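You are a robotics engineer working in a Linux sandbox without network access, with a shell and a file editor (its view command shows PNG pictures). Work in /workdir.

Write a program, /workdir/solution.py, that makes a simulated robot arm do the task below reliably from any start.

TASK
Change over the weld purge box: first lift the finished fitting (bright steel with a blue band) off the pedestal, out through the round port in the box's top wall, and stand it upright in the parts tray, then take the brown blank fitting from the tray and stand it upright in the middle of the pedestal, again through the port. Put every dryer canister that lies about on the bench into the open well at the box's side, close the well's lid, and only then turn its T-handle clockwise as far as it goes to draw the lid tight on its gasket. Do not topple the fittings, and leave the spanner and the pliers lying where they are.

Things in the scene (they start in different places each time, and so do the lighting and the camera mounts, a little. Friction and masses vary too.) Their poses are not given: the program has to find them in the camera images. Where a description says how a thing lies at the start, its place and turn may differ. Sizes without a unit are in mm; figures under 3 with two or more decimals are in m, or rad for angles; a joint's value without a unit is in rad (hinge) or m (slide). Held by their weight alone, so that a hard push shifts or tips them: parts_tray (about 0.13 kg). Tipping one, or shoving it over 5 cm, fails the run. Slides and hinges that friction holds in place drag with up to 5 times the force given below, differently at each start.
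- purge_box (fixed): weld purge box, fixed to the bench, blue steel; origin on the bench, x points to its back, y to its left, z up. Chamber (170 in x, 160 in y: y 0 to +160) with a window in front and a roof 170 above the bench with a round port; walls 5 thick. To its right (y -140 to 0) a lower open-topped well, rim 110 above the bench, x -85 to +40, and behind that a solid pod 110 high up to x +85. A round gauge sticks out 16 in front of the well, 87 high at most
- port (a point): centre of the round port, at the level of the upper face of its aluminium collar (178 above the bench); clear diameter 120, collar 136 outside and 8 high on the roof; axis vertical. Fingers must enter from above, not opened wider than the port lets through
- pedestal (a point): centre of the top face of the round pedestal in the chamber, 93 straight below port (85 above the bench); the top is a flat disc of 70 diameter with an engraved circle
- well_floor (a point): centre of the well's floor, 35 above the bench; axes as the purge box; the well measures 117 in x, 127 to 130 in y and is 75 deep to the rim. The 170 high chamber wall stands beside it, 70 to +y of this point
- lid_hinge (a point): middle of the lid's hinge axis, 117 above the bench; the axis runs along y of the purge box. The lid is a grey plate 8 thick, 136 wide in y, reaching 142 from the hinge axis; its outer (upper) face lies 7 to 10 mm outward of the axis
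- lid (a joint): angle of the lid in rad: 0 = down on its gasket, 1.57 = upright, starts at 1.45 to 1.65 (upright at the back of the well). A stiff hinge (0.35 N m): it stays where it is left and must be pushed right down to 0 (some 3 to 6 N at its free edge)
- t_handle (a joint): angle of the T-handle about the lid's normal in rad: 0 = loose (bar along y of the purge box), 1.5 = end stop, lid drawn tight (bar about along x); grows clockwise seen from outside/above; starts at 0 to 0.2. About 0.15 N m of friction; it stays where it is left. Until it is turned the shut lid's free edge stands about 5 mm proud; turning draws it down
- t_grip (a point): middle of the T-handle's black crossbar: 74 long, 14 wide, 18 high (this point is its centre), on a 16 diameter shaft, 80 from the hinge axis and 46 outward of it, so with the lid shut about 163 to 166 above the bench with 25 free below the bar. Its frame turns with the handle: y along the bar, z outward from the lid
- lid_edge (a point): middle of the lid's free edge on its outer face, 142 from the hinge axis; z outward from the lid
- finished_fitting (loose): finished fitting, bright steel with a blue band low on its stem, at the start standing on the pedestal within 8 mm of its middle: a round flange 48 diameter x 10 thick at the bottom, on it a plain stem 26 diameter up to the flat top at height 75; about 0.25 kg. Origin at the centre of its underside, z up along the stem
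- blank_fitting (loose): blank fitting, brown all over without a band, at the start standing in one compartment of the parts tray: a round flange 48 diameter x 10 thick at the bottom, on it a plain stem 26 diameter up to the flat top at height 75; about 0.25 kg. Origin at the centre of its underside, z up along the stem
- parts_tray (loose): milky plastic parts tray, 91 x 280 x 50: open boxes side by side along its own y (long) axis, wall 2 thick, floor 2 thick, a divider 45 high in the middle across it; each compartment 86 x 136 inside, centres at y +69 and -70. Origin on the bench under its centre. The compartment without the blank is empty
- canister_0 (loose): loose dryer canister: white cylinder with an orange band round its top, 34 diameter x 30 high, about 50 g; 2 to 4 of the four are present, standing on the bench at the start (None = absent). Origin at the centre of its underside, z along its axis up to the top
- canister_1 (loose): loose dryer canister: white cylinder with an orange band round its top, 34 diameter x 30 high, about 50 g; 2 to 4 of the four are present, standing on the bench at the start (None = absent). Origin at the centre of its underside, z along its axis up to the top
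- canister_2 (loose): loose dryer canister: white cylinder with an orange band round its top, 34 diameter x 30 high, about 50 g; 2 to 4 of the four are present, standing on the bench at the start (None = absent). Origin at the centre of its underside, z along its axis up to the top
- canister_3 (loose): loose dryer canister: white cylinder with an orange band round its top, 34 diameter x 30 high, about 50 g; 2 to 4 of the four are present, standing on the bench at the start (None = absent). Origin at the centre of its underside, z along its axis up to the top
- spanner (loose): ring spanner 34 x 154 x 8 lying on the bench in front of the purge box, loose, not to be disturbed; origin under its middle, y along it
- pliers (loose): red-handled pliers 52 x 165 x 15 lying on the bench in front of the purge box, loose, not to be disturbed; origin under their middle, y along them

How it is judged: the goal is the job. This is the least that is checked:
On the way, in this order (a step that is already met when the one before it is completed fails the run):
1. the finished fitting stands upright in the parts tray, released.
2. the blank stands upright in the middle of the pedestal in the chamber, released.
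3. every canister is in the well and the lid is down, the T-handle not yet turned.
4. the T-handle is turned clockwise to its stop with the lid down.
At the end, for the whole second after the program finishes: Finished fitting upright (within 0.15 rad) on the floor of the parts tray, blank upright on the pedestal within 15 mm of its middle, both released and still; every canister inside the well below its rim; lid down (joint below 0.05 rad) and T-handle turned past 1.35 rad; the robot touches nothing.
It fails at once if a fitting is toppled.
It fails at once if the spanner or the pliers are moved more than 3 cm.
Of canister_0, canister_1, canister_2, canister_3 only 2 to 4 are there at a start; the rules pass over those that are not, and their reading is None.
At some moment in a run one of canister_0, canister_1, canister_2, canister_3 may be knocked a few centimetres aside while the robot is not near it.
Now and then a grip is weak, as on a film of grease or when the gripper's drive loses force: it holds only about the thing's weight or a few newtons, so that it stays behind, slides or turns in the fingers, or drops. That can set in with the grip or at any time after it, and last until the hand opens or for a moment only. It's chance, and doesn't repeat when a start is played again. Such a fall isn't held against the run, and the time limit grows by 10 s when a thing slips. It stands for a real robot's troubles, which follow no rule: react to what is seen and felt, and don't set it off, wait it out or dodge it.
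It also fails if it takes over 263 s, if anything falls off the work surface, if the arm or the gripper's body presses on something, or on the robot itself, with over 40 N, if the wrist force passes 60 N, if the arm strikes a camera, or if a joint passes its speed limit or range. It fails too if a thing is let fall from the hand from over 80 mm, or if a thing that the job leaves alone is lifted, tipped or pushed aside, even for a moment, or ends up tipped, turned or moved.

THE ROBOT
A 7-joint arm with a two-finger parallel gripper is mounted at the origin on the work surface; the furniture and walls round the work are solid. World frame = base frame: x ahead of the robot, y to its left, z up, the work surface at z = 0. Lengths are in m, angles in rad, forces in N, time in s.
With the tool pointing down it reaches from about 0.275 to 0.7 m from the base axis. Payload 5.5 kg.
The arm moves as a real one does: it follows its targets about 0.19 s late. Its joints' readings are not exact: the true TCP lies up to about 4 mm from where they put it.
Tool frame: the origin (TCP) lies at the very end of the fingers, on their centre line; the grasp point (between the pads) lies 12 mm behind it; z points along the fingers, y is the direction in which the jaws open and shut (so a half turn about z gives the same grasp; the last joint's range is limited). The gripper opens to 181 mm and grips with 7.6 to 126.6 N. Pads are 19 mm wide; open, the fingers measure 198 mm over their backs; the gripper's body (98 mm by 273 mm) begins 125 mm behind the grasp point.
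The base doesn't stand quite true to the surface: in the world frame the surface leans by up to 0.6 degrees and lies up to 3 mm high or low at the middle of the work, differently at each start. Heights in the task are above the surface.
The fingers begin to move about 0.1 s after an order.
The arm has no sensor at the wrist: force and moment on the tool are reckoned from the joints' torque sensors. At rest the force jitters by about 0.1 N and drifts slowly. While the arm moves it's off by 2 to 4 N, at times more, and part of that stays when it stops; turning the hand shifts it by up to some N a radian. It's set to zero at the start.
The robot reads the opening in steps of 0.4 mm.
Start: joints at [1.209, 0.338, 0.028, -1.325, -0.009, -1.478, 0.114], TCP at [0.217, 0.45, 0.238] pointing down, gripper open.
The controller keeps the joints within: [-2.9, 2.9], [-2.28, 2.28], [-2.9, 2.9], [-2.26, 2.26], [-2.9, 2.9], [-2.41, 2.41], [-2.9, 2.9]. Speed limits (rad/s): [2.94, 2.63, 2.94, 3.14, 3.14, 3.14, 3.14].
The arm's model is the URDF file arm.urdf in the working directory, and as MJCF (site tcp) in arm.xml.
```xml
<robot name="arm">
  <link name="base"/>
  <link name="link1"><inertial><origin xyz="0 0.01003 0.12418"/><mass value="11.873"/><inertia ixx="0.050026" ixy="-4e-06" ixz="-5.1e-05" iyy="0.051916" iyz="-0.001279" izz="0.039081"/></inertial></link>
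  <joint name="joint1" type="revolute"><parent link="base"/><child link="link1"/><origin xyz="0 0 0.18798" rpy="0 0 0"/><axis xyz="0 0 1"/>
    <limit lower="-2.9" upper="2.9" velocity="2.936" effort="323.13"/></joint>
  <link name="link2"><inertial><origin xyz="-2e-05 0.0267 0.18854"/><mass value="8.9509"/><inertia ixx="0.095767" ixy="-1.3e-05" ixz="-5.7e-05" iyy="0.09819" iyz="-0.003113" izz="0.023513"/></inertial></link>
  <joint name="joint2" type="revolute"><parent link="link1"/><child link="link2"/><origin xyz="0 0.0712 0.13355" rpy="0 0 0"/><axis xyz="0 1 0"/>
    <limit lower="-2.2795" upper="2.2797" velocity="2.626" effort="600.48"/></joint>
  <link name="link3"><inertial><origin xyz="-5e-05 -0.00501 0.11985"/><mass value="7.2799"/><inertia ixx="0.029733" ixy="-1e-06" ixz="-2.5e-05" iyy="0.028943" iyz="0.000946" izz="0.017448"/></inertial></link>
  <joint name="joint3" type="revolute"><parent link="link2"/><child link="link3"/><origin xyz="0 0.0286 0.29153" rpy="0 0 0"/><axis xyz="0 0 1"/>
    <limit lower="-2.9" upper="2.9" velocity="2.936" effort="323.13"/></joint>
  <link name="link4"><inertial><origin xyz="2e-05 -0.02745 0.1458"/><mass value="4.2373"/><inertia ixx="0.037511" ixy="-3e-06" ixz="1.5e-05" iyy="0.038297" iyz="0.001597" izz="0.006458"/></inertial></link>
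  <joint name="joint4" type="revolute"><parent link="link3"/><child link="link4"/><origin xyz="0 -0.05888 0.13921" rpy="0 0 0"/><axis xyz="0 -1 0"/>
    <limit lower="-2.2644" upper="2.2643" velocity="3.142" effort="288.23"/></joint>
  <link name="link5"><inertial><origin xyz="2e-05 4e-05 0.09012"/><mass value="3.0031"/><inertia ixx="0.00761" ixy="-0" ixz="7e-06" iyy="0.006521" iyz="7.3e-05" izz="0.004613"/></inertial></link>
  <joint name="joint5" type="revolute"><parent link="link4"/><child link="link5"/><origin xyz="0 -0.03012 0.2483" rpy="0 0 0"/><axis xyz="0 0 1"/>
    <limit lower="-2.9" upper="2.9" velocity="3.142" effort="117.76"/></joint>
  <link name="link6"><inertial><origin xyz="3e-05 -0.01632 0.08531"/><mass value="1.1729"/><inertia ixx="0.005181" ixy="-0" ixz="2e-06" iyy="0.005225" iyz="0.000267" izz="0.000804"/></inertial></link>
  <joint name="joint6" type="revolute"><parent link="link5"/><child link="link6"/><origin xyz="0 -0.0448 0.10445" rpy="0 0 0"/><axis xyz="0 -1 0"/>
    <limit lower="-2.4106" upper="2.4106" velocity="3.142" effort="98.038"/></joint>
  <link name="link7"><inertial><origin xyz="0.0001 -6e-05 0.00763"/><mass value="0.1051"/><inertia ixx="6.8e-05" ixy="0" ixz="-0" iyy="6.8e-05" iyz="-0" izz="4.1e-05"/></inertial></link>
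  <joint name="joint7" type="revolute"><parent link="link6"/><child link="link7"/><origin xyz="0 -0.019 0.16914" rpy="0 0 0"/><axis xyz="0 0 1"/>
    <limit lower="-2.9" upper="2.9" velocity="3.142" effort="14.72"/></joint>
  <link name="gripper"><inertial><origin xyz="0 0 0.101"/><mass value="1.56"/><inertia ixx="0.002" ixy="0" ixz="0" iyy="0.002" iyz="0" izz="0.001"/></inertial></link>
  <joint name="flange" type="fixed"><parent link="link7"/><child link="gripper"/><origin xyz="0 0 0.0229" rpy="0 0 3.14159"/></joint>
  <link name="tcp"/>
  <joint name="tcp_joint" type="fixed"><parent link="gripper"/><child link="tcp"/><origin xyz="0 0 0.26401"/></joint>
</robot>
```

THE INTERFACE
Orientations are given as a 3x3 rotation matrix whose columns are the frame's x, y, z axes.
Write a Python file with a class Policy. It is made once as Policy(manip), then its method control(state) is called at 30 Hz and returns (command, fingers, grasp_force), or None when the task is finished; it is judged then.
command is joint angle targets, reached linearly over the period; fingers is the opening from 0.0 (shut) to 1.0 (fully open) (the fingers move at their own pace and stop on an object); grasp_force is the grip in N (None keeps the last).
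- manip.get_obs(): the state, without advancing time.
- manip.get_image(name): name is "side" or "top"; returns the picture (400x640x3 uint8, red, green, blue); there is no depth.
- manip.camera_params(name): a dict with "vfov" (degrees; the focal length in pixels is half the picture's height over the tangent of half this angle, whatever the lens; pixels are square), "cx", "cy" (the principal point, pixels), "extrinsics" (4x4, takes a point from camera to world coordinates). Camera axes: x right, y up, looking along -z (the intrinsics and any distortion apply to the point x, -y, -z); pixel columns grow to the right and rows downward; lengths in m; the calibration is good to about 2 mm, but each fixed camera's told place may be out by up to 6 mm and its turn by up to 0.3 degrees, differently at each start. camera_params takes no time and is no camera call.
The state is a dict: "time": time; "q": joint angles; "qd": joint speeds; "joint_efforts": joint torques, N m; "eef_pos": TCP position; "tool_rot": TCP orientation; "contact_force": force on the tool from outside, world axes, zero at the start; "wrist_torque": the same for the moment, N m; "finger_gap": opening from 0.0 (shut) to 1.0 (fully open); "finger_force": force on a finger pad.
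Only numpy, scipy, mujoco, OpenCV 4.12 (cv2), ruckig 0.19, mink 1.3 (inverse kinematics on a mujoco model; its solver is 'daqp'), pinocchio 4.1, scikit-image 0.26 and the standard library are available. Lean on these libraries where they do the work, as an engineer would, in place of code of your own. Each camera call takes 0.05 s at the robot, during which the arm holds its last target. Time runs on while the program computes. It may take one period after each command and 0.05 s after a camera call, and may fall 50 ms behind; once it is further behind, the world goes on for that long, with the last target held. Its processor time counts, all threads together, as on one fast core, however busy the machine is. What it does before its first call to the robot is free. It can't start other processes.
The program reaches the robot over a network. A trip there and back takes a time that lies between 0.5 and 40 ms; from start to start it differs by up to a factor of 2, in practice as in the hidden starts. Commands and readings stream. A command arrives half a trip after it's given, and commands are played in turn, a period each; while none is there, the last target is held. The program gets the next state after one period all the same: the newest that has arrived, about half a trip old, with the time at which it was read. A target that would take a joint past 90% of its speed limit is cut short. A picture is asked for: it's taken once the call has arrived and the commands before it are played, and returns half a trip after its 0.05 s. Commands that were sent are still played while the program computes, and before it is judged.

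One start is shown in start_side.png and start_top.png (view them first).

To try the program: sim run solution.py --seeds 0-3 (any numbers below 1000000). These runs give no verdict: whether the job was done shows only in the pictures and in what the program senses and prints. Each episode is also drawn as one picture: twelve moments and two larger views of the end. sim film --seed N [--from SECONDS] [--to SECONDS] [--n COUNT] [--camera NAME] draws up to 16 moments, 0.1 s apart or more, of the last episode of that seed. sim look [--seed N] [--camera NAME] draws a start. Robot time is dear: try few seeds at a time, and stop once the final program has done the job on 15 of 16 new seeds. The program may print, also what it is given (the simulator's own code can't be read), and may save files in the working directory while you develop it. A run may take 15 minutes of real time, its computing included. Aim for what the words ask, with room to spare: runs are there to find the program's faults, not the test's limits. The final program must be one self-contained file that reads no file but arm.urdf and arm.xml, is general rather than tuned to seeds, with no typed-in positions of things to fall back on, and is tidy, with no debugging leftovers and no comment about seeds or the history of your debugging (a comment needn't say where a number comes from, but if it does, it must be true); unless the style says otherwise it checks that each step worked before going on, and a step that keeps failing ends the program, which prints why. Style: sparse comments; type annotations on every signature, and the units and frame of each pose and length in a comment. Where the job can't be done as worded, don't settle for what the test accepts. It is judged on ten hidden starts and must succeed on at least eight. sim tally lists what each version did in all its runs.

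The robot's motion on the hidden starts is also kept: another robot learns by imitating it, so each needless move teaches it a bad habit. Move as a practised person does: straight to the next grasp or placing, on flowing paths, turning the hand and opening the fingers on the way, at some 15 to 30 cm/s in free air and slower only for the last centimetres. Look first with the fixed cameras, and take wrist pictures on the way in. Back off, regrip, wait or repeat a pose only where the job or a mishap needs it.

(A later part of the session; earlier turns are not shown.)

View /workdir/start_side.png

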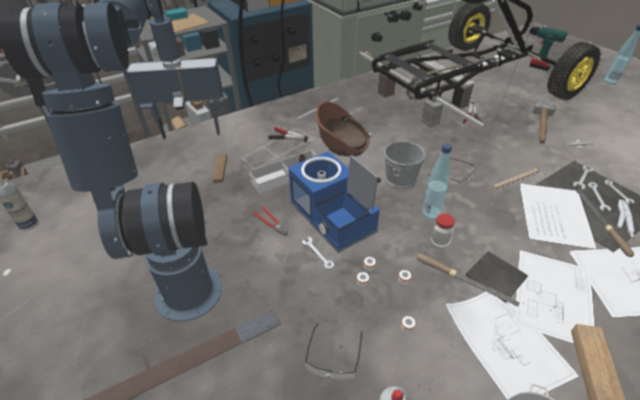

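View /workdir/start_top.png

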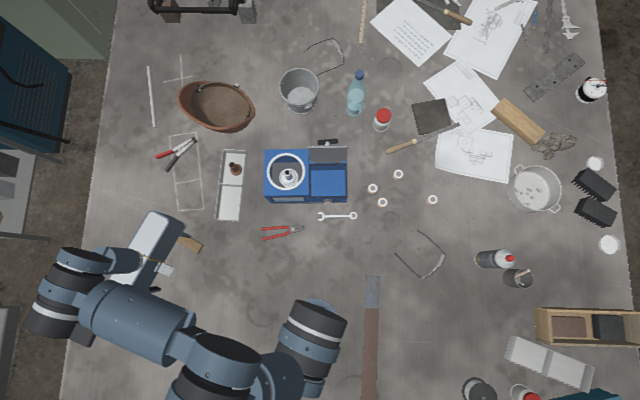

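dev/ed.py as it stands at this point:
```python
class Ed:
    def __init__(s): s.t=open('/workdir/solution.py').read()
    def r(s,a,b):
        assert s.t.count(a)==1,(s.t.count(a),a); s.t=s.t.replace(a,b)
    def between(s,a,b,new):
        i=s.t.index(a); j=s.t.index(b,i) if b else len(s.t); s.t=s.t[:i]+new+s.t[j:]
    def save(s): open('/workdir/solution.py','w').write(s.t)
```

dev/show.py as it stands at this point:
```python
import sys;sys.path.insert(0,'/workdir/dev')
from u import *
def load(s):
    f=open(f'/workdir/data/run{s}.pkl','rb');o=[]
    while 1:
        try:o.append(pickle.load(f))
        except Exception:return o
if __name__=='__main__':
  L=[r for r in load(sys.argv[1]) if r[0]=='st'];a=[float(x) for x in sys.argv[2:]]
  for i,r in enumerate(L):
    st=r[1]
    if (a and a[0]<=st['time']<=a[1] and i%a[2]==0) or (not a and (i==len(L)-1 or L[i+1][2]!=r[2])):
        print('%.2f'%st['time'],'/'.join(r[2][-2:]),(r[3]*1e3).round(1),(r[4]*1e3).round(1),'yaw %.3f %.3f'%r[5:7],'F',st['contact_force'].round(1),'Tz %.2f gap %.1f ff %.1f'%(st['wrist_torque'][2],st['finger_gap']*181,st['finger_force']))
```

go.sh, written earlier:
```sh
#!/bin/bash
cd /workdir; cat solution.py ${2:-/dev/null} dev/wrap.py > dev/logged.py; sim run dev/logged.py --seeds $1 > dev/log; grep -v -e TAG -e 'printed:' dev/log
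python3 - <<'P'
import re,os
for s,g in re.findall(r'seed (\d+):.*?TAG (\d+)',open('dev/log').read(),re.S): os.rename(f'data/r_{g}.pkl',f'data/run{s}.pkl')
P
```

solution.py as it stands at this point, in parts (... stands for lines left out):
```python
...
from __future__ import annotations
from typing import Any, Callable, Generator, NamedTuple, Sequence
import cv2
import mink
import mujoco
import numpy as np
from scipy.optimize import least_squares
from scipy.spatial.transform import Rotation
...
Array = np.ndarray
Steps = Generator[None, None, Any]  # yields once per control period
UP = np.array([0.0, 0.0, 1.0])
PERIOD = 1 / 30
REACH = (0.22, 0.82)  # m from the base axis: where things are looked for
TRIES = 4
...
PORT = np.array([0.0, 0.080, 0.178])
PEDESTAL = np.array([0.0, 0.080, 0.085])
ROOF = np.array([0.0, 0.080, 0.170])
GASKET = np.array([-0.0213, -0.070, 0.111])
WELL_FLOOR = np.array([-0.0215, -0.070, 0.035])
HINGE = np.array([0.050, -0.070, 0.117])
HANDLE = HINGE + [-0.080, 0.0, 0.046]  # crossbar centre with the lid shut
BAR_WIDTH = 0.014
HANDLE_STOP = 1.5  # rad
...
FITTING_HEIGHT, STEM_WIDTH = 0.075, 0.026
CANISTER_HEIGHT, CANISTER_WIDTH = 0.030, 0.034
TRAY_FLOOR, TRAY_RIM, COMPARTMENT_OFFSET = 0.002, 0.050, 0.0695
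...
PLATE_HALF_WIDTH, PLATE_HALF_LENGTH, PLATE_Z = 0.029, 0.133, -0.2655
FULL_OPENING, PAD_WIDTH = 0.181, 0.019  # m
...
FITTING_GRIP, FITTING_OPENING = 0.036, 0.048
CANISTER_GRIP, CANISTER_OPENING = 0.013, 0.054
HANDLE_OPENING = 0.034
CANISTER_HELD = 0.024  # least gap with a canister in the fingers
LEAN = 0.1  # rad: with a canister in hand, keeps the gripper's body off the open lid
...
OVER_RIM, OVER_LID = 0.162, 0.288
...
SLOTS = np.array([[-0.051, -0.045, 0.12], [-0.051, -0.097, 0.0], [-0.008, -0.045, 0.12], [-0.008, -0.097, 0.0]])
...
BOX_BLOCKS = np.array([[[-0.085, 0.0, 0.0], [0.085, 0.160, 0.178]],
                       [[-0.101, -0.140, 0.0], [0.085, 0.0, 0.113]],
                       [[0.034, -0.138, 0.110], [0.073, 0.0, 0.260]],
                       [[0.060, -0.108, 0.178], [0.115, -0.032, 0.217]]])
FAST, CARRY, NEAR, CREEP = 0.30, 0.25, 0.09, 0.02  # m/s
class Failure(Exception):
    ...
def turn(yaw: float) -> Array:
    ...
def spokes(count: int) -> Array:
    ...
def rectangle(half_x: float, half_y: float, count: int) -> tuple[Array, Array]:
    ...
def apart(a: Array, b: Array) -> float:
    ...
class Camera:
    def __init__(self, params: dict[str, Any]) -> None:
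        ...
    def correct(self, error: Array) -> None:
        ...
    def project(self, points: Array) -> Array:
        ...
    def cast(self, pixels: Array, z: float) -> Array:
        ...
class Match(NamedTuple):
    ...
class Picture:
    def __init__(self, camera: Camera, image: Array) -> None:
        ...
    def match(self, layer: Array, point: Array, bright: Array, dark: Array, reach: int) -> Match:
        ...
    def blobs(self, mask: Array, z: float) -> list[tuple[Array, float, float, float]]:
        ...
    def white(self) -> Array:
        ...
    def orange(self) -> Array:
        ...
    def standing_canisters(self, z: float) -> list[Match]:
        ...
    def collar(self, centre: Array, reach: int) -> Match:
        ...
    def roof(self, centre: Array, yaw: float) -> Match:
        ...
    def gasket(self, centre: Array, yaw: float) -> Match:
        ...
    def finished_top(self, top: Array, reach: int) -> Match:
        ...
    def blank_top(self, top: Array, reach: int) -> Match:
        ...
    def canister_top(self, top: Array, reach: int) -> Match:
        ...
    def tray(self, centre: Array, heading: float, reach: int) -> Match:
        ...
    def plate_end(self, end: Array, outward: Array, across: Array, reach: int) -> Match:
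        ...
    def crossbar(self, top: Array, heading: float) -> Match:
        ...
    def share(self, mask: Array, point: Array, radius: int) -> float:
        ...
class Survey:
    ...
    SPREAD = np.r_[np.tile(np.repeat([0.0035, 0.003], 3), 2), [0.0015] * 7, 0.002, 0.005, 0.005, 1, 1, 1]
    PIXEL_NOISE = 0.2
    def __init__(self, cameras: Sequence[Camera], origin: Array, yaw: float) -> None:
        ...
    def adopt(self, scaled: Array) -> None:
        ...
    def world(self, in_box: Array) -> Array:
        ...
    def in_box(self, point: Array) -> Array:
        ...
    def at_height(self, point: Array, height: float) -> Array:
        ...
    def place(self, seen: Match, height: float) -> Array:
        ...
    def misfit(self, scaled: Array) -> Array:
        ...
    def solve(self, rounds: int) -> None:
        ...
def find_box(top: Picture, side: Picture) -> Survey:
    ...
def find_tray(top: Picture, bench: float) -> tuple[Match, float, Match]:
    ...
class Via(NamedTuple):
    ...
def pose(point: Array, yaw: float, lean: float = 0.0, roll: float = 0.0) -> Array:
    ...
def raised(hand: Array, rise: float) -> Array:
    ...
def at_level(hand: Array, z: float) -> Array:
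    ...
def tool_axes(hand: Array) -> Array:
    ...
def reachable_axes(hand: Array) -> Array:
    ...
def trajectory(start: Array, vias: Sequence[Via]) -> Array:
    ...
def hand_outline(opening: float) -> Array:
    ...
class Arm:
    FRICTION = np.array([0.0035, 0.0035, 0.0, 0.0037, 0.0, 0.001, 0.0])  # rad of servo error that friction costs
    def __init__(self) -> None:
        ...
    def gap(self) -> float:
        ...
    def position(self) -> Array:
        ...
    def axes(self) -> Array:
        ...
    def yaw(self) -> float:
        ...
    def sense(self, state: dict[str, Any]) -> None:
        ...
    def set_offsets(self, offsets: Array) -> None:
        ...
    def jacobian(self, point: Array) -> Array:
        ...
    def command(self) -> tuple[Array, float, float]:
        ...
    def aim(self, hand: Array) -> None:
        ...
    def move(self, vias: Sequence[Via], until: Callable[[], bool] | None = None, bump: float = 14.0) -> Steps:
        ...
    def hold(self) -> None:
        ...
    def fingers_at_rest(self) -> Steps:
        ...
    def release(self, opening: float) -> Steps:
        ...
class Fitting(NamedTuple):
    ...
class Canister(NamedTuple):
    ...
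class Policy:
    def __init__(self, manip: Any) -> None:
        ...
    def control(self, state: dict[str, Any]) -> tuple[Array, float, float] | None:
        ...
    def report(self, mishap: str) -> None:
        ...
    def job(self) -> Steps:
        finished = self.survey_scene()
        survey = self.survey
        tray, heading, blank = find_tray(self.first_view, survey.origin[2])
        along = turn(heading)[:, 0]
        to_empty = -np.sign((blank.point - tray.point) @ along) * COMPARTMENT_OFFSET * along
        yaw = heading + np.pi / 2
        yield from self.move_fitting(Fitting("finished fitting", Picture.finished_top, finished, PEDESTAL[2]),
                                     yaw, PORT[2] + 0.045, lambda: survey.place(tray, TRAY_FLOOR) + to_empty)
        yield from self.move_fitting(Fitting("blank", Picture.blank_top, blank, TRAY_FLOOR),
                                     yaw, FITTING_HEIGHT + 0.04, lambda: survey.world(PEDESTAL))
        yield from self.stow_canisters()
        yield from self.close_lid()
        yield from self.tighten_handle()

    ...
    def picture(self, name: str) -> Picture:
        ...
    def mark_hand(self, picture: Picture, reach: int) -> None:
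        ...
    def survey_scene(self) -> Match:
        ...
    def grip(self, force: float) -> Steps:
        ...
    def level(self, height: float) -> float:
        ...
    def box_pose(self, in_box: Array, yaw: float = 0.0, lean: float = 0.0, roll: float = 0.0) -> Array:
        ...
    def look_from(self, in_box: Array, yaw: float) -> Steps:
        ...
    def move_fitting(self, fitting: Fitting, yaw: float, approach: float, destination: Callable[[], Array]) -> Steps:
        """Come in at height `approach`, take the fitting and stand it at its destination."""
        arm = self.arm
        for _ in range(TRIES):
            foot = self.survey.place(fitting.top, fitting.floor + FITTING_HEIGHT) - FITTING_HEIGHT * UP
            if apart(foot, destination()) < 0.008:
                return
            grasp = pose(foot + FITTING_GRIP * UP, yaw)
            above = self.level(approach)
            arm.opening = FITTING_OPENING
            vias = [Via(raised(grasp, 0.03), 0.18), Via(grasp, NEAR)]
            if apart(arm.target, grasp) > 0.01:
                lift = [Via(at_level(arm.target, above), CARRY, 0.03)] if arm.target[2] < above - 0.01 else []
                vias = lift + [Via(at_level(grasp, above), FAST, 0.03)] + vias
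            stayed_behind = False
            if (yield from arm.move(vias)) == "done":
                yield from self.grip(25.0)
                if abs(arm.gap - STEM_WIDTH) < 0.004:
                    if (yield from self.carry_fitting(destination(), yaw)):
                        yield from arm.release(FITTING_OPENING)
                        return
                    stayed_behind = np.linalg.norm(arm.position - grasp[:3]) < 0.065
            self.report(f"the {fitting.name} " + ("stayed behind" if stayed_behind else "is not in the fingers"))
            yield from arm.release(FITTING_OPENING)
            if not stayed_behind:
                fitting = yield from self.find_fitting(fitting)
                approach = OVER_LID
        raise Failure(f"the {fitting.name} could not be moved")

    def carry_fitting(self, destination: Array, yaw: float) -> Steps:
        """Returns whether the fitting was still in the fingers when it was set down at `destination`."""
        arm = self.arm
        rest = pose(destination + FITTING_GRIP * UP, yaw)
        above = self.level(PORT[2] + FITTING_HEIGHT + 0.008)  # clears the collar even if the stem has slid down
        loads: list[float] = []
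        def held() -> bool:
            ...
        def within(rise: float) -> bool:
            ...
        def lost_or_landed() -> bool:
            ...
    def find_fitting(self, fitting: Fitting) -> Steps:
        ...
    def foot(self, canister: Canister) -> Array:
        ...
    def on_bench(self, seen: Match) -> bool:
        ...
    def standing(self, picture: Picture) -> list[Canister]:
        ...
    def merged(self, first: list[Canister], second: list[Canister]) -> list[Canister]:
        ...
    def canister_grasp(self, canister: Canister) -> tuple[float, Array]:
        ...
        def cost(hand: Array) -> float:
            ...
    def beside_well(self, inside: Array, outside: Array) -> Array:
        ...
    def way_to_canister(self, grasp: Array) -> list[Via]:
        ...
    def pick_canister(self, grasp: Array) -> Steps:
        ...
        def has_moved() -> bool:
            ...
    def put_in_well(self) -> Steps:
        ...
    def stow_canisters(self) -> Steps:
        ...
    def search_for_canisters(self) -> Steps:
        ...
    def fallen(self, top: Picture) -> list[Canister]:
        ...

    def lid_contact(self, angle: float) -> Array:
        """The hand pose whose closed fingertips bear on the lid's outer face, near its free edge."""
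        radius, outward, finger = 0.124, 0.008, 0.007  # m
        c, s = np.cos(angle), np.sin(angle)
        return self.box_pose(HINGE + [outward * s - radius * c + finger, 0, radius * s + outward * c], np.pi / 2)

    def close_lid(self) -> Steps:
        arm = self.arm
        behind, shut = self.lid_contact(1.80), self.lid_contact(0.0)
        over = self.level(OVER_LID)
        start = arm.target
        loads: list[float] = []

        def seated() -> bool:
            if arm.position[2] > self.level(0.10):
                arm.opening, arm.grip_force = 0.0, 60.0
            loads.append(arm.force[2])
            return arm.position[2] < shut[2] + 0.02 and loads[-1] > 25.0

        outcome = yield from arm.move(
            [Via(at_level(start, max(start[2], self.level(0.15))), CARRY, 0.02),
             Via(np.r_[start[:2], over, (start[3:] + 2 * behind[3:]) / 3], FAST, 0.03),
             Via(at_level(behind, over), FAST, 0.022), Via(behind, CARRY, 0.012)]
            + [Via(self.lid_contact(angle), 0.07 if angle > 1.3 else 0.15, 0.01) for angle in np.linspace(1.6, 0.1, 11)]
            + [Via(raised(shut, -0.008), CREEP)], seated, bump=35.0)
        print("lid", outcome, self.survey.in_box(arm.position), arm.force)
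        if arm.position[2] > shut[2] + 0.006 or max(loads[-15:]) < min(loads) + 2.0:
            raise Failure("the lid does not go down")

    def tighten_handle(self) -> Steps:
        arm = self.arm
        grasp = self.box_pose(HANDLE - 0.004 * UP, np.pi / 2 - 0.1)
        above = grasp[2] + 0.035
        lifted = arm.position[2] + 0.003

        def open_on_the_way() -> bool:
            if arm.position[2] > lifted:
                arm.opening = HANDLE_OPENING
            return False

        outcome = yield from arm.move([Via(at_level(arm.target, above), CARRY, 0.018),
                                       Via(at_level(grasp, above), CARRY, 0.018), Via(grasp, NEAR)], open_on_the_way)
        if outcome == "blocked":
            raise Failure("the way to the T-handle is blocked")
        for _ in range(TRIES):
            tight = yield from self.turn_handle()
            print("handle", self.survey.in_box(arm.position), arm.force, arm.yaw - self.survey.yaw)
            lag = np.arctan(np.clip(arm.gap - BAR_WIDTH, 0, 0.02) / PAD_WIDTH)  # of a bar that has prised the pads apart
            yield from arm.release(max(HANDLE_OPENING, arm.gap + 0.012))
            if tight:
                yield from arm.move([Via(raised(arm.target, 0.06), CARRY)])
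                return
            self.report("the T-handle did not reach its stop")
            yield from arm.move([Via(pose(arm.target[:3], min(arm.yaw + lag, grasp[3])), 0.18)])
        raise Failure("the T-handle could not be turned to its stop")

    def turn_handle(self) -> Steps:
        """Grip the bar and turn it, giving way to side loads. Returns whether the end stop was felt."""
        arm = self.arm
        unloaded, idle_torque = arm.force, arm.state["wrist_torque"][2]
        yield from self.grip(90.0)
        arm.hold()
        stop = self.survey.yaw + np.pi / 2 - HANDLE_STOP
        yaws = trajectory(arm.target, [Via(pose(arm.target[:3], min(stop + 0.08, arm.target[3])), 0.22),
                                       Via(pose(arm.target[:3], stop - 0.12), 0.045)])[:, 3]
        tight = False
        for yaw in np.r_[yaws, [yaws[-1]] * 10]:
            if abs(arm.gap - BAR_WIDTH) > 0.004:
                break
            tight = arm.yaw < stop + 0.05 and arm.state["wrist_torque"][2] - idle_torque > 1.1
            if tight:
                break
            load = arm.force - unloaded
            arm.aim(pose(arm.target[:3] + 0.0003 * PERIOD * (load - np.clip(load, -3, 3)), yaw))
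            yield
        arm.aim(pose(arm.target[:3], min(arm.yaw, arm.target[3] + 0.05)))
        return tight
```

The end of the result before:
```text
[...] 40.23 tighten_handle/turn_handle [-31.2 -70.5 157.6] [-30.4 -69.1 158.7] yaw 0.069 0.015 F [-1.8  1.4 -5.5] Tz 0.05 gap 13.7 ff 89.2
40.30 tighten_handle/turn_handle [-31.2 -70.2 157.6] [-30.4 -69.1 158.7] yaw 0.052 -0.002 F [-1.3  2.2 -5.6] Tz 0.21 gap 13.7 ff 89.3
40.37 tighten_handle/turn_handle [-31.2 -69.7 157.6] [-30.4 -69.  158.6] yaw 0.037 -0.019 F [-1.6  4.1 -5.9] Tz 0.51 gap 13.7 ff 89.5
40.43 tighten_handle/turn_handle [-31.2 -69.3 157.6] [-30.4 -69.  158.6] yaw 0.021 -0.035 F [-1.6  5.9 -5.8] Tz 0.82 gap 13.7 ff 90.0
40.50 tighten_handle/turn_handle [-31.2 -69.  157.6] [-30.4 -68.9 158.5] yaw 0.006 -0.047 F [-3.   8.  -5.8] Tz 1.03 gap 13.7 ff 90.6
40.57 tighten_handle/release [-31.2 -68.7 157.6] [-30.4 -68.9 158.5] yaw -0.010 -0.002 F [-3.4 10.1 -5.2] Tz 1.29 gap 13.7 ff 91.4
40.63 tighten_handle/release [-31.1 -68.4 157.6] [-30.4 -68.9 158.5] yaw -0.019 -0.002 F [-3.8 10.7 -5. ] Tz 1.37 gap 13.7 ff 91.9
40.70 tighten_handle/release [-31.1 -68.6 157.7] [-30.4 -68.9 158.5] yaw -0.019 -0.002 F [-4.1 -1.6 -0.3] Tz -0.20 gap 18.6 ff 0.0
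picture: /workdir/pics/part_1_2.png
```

```bash
cd /workdir/dev; python3 - <<'E'
from ed import Ed
e=Ed()
e.between("    def close_lid","    def tighten_handle",'''    def close_lid(self) -> Steps:
        arm = self.arm
        behind, shut = self.lid_contact(1.80), self.lid_contact(0.0)
        over = self.level(OVER_LID)
        arc = [Via(self.lid_contact(angle), 0.08 if angle > 1.4 else 0.16, 0.01) for angle in np.linspace(1.6, 0.06, 11)]

        def seated() -> bool:
            if arm.position[2] > self.level(0.10):
                arm.opening, arm.grip_force = 0.0, 60.0
            return arm.gap < 0.002 and (arm.position[2] < shut[2] or arm.force[2] > 30.0)

        for _ in range(2):
            start = arm.target
            yield from arm.move(
                [Via(at_level(start, max(start[2], self.level(OVER_RIM))), CARRY, 0.02),
                 Via(np.r_[start[:2], over, (start[3:] + 2 * behind[3:]) / 3], FAST, 0.03),
                 Via(at_level(behind, over), FAST, 0.022), Via(behind, CARRY, 0.012),
                 *arc, Via(raised(shut, -0.016), CREEP)], seated, bump=35.0)
            if np.linalg.norm(arm.position - shut[:3]) < 0.015 and arm.position[2] < shut[2] + 0.005:
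                return
            self.report("the lid is not down")
        raise Failure("the lid could not be shut")

''')
e.r("0.124, 0.008, 0.007","0.124, 0.007, 0.007")
e.r("stop - 0.12), 0.045)","stop - 0.22), 0.055)")
e.r("arm.yaw < stop + 0.05","arm.yaw < stop + 0.03")
e.r("min(stop + 0.08, arm","min(stop + 0.05, arm")
e.r('''            print("handle", self.survey.in_box(arm.position), arm.force, arm.yaw - self.survey.yaw)\n''','')
e.save()
E
cat > summ.py <<'E'
from show import *
for s in sys.argv[1:]:
    L=[r for r in load(s) if r[0]=='st']
    F=np.array([np.linalg.norm(r[1]['contact_force']) for r in L]);i=F.argmax()
    lid=[r[3][2] for r in L if r[2][:1]==['tighten_handle']];h=[r for r in L if r[2][-1:]==['turn_handle']]
    rel=[(L[k][3]*1e3).round(1) for k in range(len(L)-1) if 'carry_fitting' in L[k][2] and 'carry_fitting' not in L[k+1][2]]
    weak=[round(r[1]['time'],1) for k,r in enumerate(L) if k>8 and r[-1] and all(L[j][-1][1]==0 for j in range(k-8,k)) and 1<r[1]['finger_force']<.75*r[-1][2] and r[1]['finger_gap']>.05]
    print(s,'Fmax %.0f at %.1f %s'%(F[i],L[i][1]['time'],L[i][2][-2:]),'lid %.1f'%(min(lid+[1])*1e3),h and 'handle %.2f'%(np.pi/2-h[-1][5]),h and (h[-1][3]*1e3).round(1),*rel,'weak',sorted(set(weak)))
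E
cat > ends.py <<'E'
import sys,glob,cv2,numpy as np,os
o=[]
for s in sys.argv[1:]:
    im=cv2.imread(max(glob.glob(f'/workdir/pics/film_*_{s}.png'),key=os.path.getmtime));a=np.hstack([im[790:1010,110:460],im[780:1000,750:1030]]);a=cv2.resize(a,None,fx=1.5,fy=1.5,interpolation=cv2.INTER_CUBIC);cv2.putText(a,s,(5,25),0,.9,(0,255,255),2);o.append(a)
if len(o)%2:o.append(o[0]*0)
cv2.imwrite('/workdir/pics/ends.png',np.vstack([np.hstack(o[i:i+2]) for i in range(0,len(o),2)]))
E
cd ..; dev/go.sh 4-9 | grep -v drawn; python3 dev/summ.py 4 5 6 7 8 9; python3 dev/ends.py 4 5 6 7 8 9
```

View /workdir/pics/ends.png

```text
seed 4: ran (50.1 s, 0.1 s of it while the program computed)
  peaks (forces smoothed over 0.04 s; joint_speed as a share of its limit): {'wrist_N': 24.06, 'joint_speed': 0.45}
    9.7 s: the blank stayed behind
    Changeover complete.
seed 5: ran (44.47 s, 0.07 s of it while the program computed)
  peaks (forces smoothed over 0.04 s; joint_speed as a share of its limit): {'wrist_N': 17.04, 'joint_speed': 0.42}
    23.3 s: lost hold of a canister
    Changeover complete.
seed 6: ran (49.78 s, 0.07 s of it while the program computed)
  peaks (forces smoothed over 0.04 s; joint_speed as a share of its limit): {'wrist_N': 20.66, 'joint_speed': 0.43}
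    27.9 s: lost hold of a canister
    Changeover complete.
seed 7: ran (45.96 s, 0.08 s of it while the program computed)
  peaks (forces smoothed over 0.04 s; joint_speed as a share of its limit): {'wrist_N': 19.99, 'joint_speed': 0.44}
    Changeover complete.
seed 8: ran (42.48 s, 0.08 s of it while the program computed)
  peaks (forces smoothed over 0.04 s; joint_speed as a share of its limit): {'wrist_N': 18.65, 'joint_speed': 0.42}
    Changeover complete.
seed 9: ran (43.54 s, 0.08 s of it while the program computed)
  peaks (forces smoothed over 0.04 s; joint_speed as a share of its limit): {'wrist_N': 19.61, 'joint_speed': 0.41}
    3.7 s: the finished fitting stayed behind
    Changeover complete.
6 run
4 Fmax 27 at 40.0 ['stow_canisters', 'put_in_well'] lid 119.6 handle 1.59 [-32.  -70.  157.5] [-209.7  247.6   38.4] [-80.  260.2  71.9] [  0.3  79.7 119.8] weak [9.3, 9.4, 9.5, 9.6, 9.7, 38.3, 38.4]
5 Fmax 19 at 7.3 ['move_fitting', 'release'] lid 122.0 handle 1.57 [-31.7 -68.7 157.2] [-182.2  431.6   44.6] [ -0.   79.3 118.1] weak [23.0, 23.1, 23.2, 23.3]
6 Fmax 25 at 12.4 ['move_fitting', 'release'] lid 121.7 handle 1.47 [-30.7 -69.2 157.9] [-122.7  281.2   39.7] [ -0.2  81.1 120. ] weak [27.6, 27.7, 27.8]
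7 Fmax 24 at 36.1 ['stow_canisters', 'put_in_well'] lid 120.1 handle 1.52 [-33.1 -69.8 157.5] [-93.7 271.8  39.2] [ -0.3  80.3 119.3] weak []
8 Fmax 22 at 40.2 ['tighten_handle', 'release'] lid 121.9 handle 1.55 [-32.6 -69.1 157. ] [-247.6  265.3   39.2] [ -0.1  80.2 120. ] weak [29.1, 29.2, 29.3, 29.4, 29.5, 29.6, 29.7, 29.8, 29.9, 30.0, 30.1, 30.2, 30.3, 30.4, 30.5, 30.6, 30.7, 30.8, 30.9, 31.0, 31.1, 31.2, 31.3, 31.4, 31.5, 31.6, 31.7, 31.8, 31.9, 32.0, 32.1, 32.2, 32.3, 32.4]
9 Fmax 19 at 14.0 ['move_fitting', 'release'] lid 121.6 handle 1.53 [-32.1 -70.7 157.4] [  3.4  84.8 151.5] [-72.7 317.   39.5] [ -0.5  80.6 123.7] weak [3.3, 3.4, 3.5, 3.6, 3.7]
```

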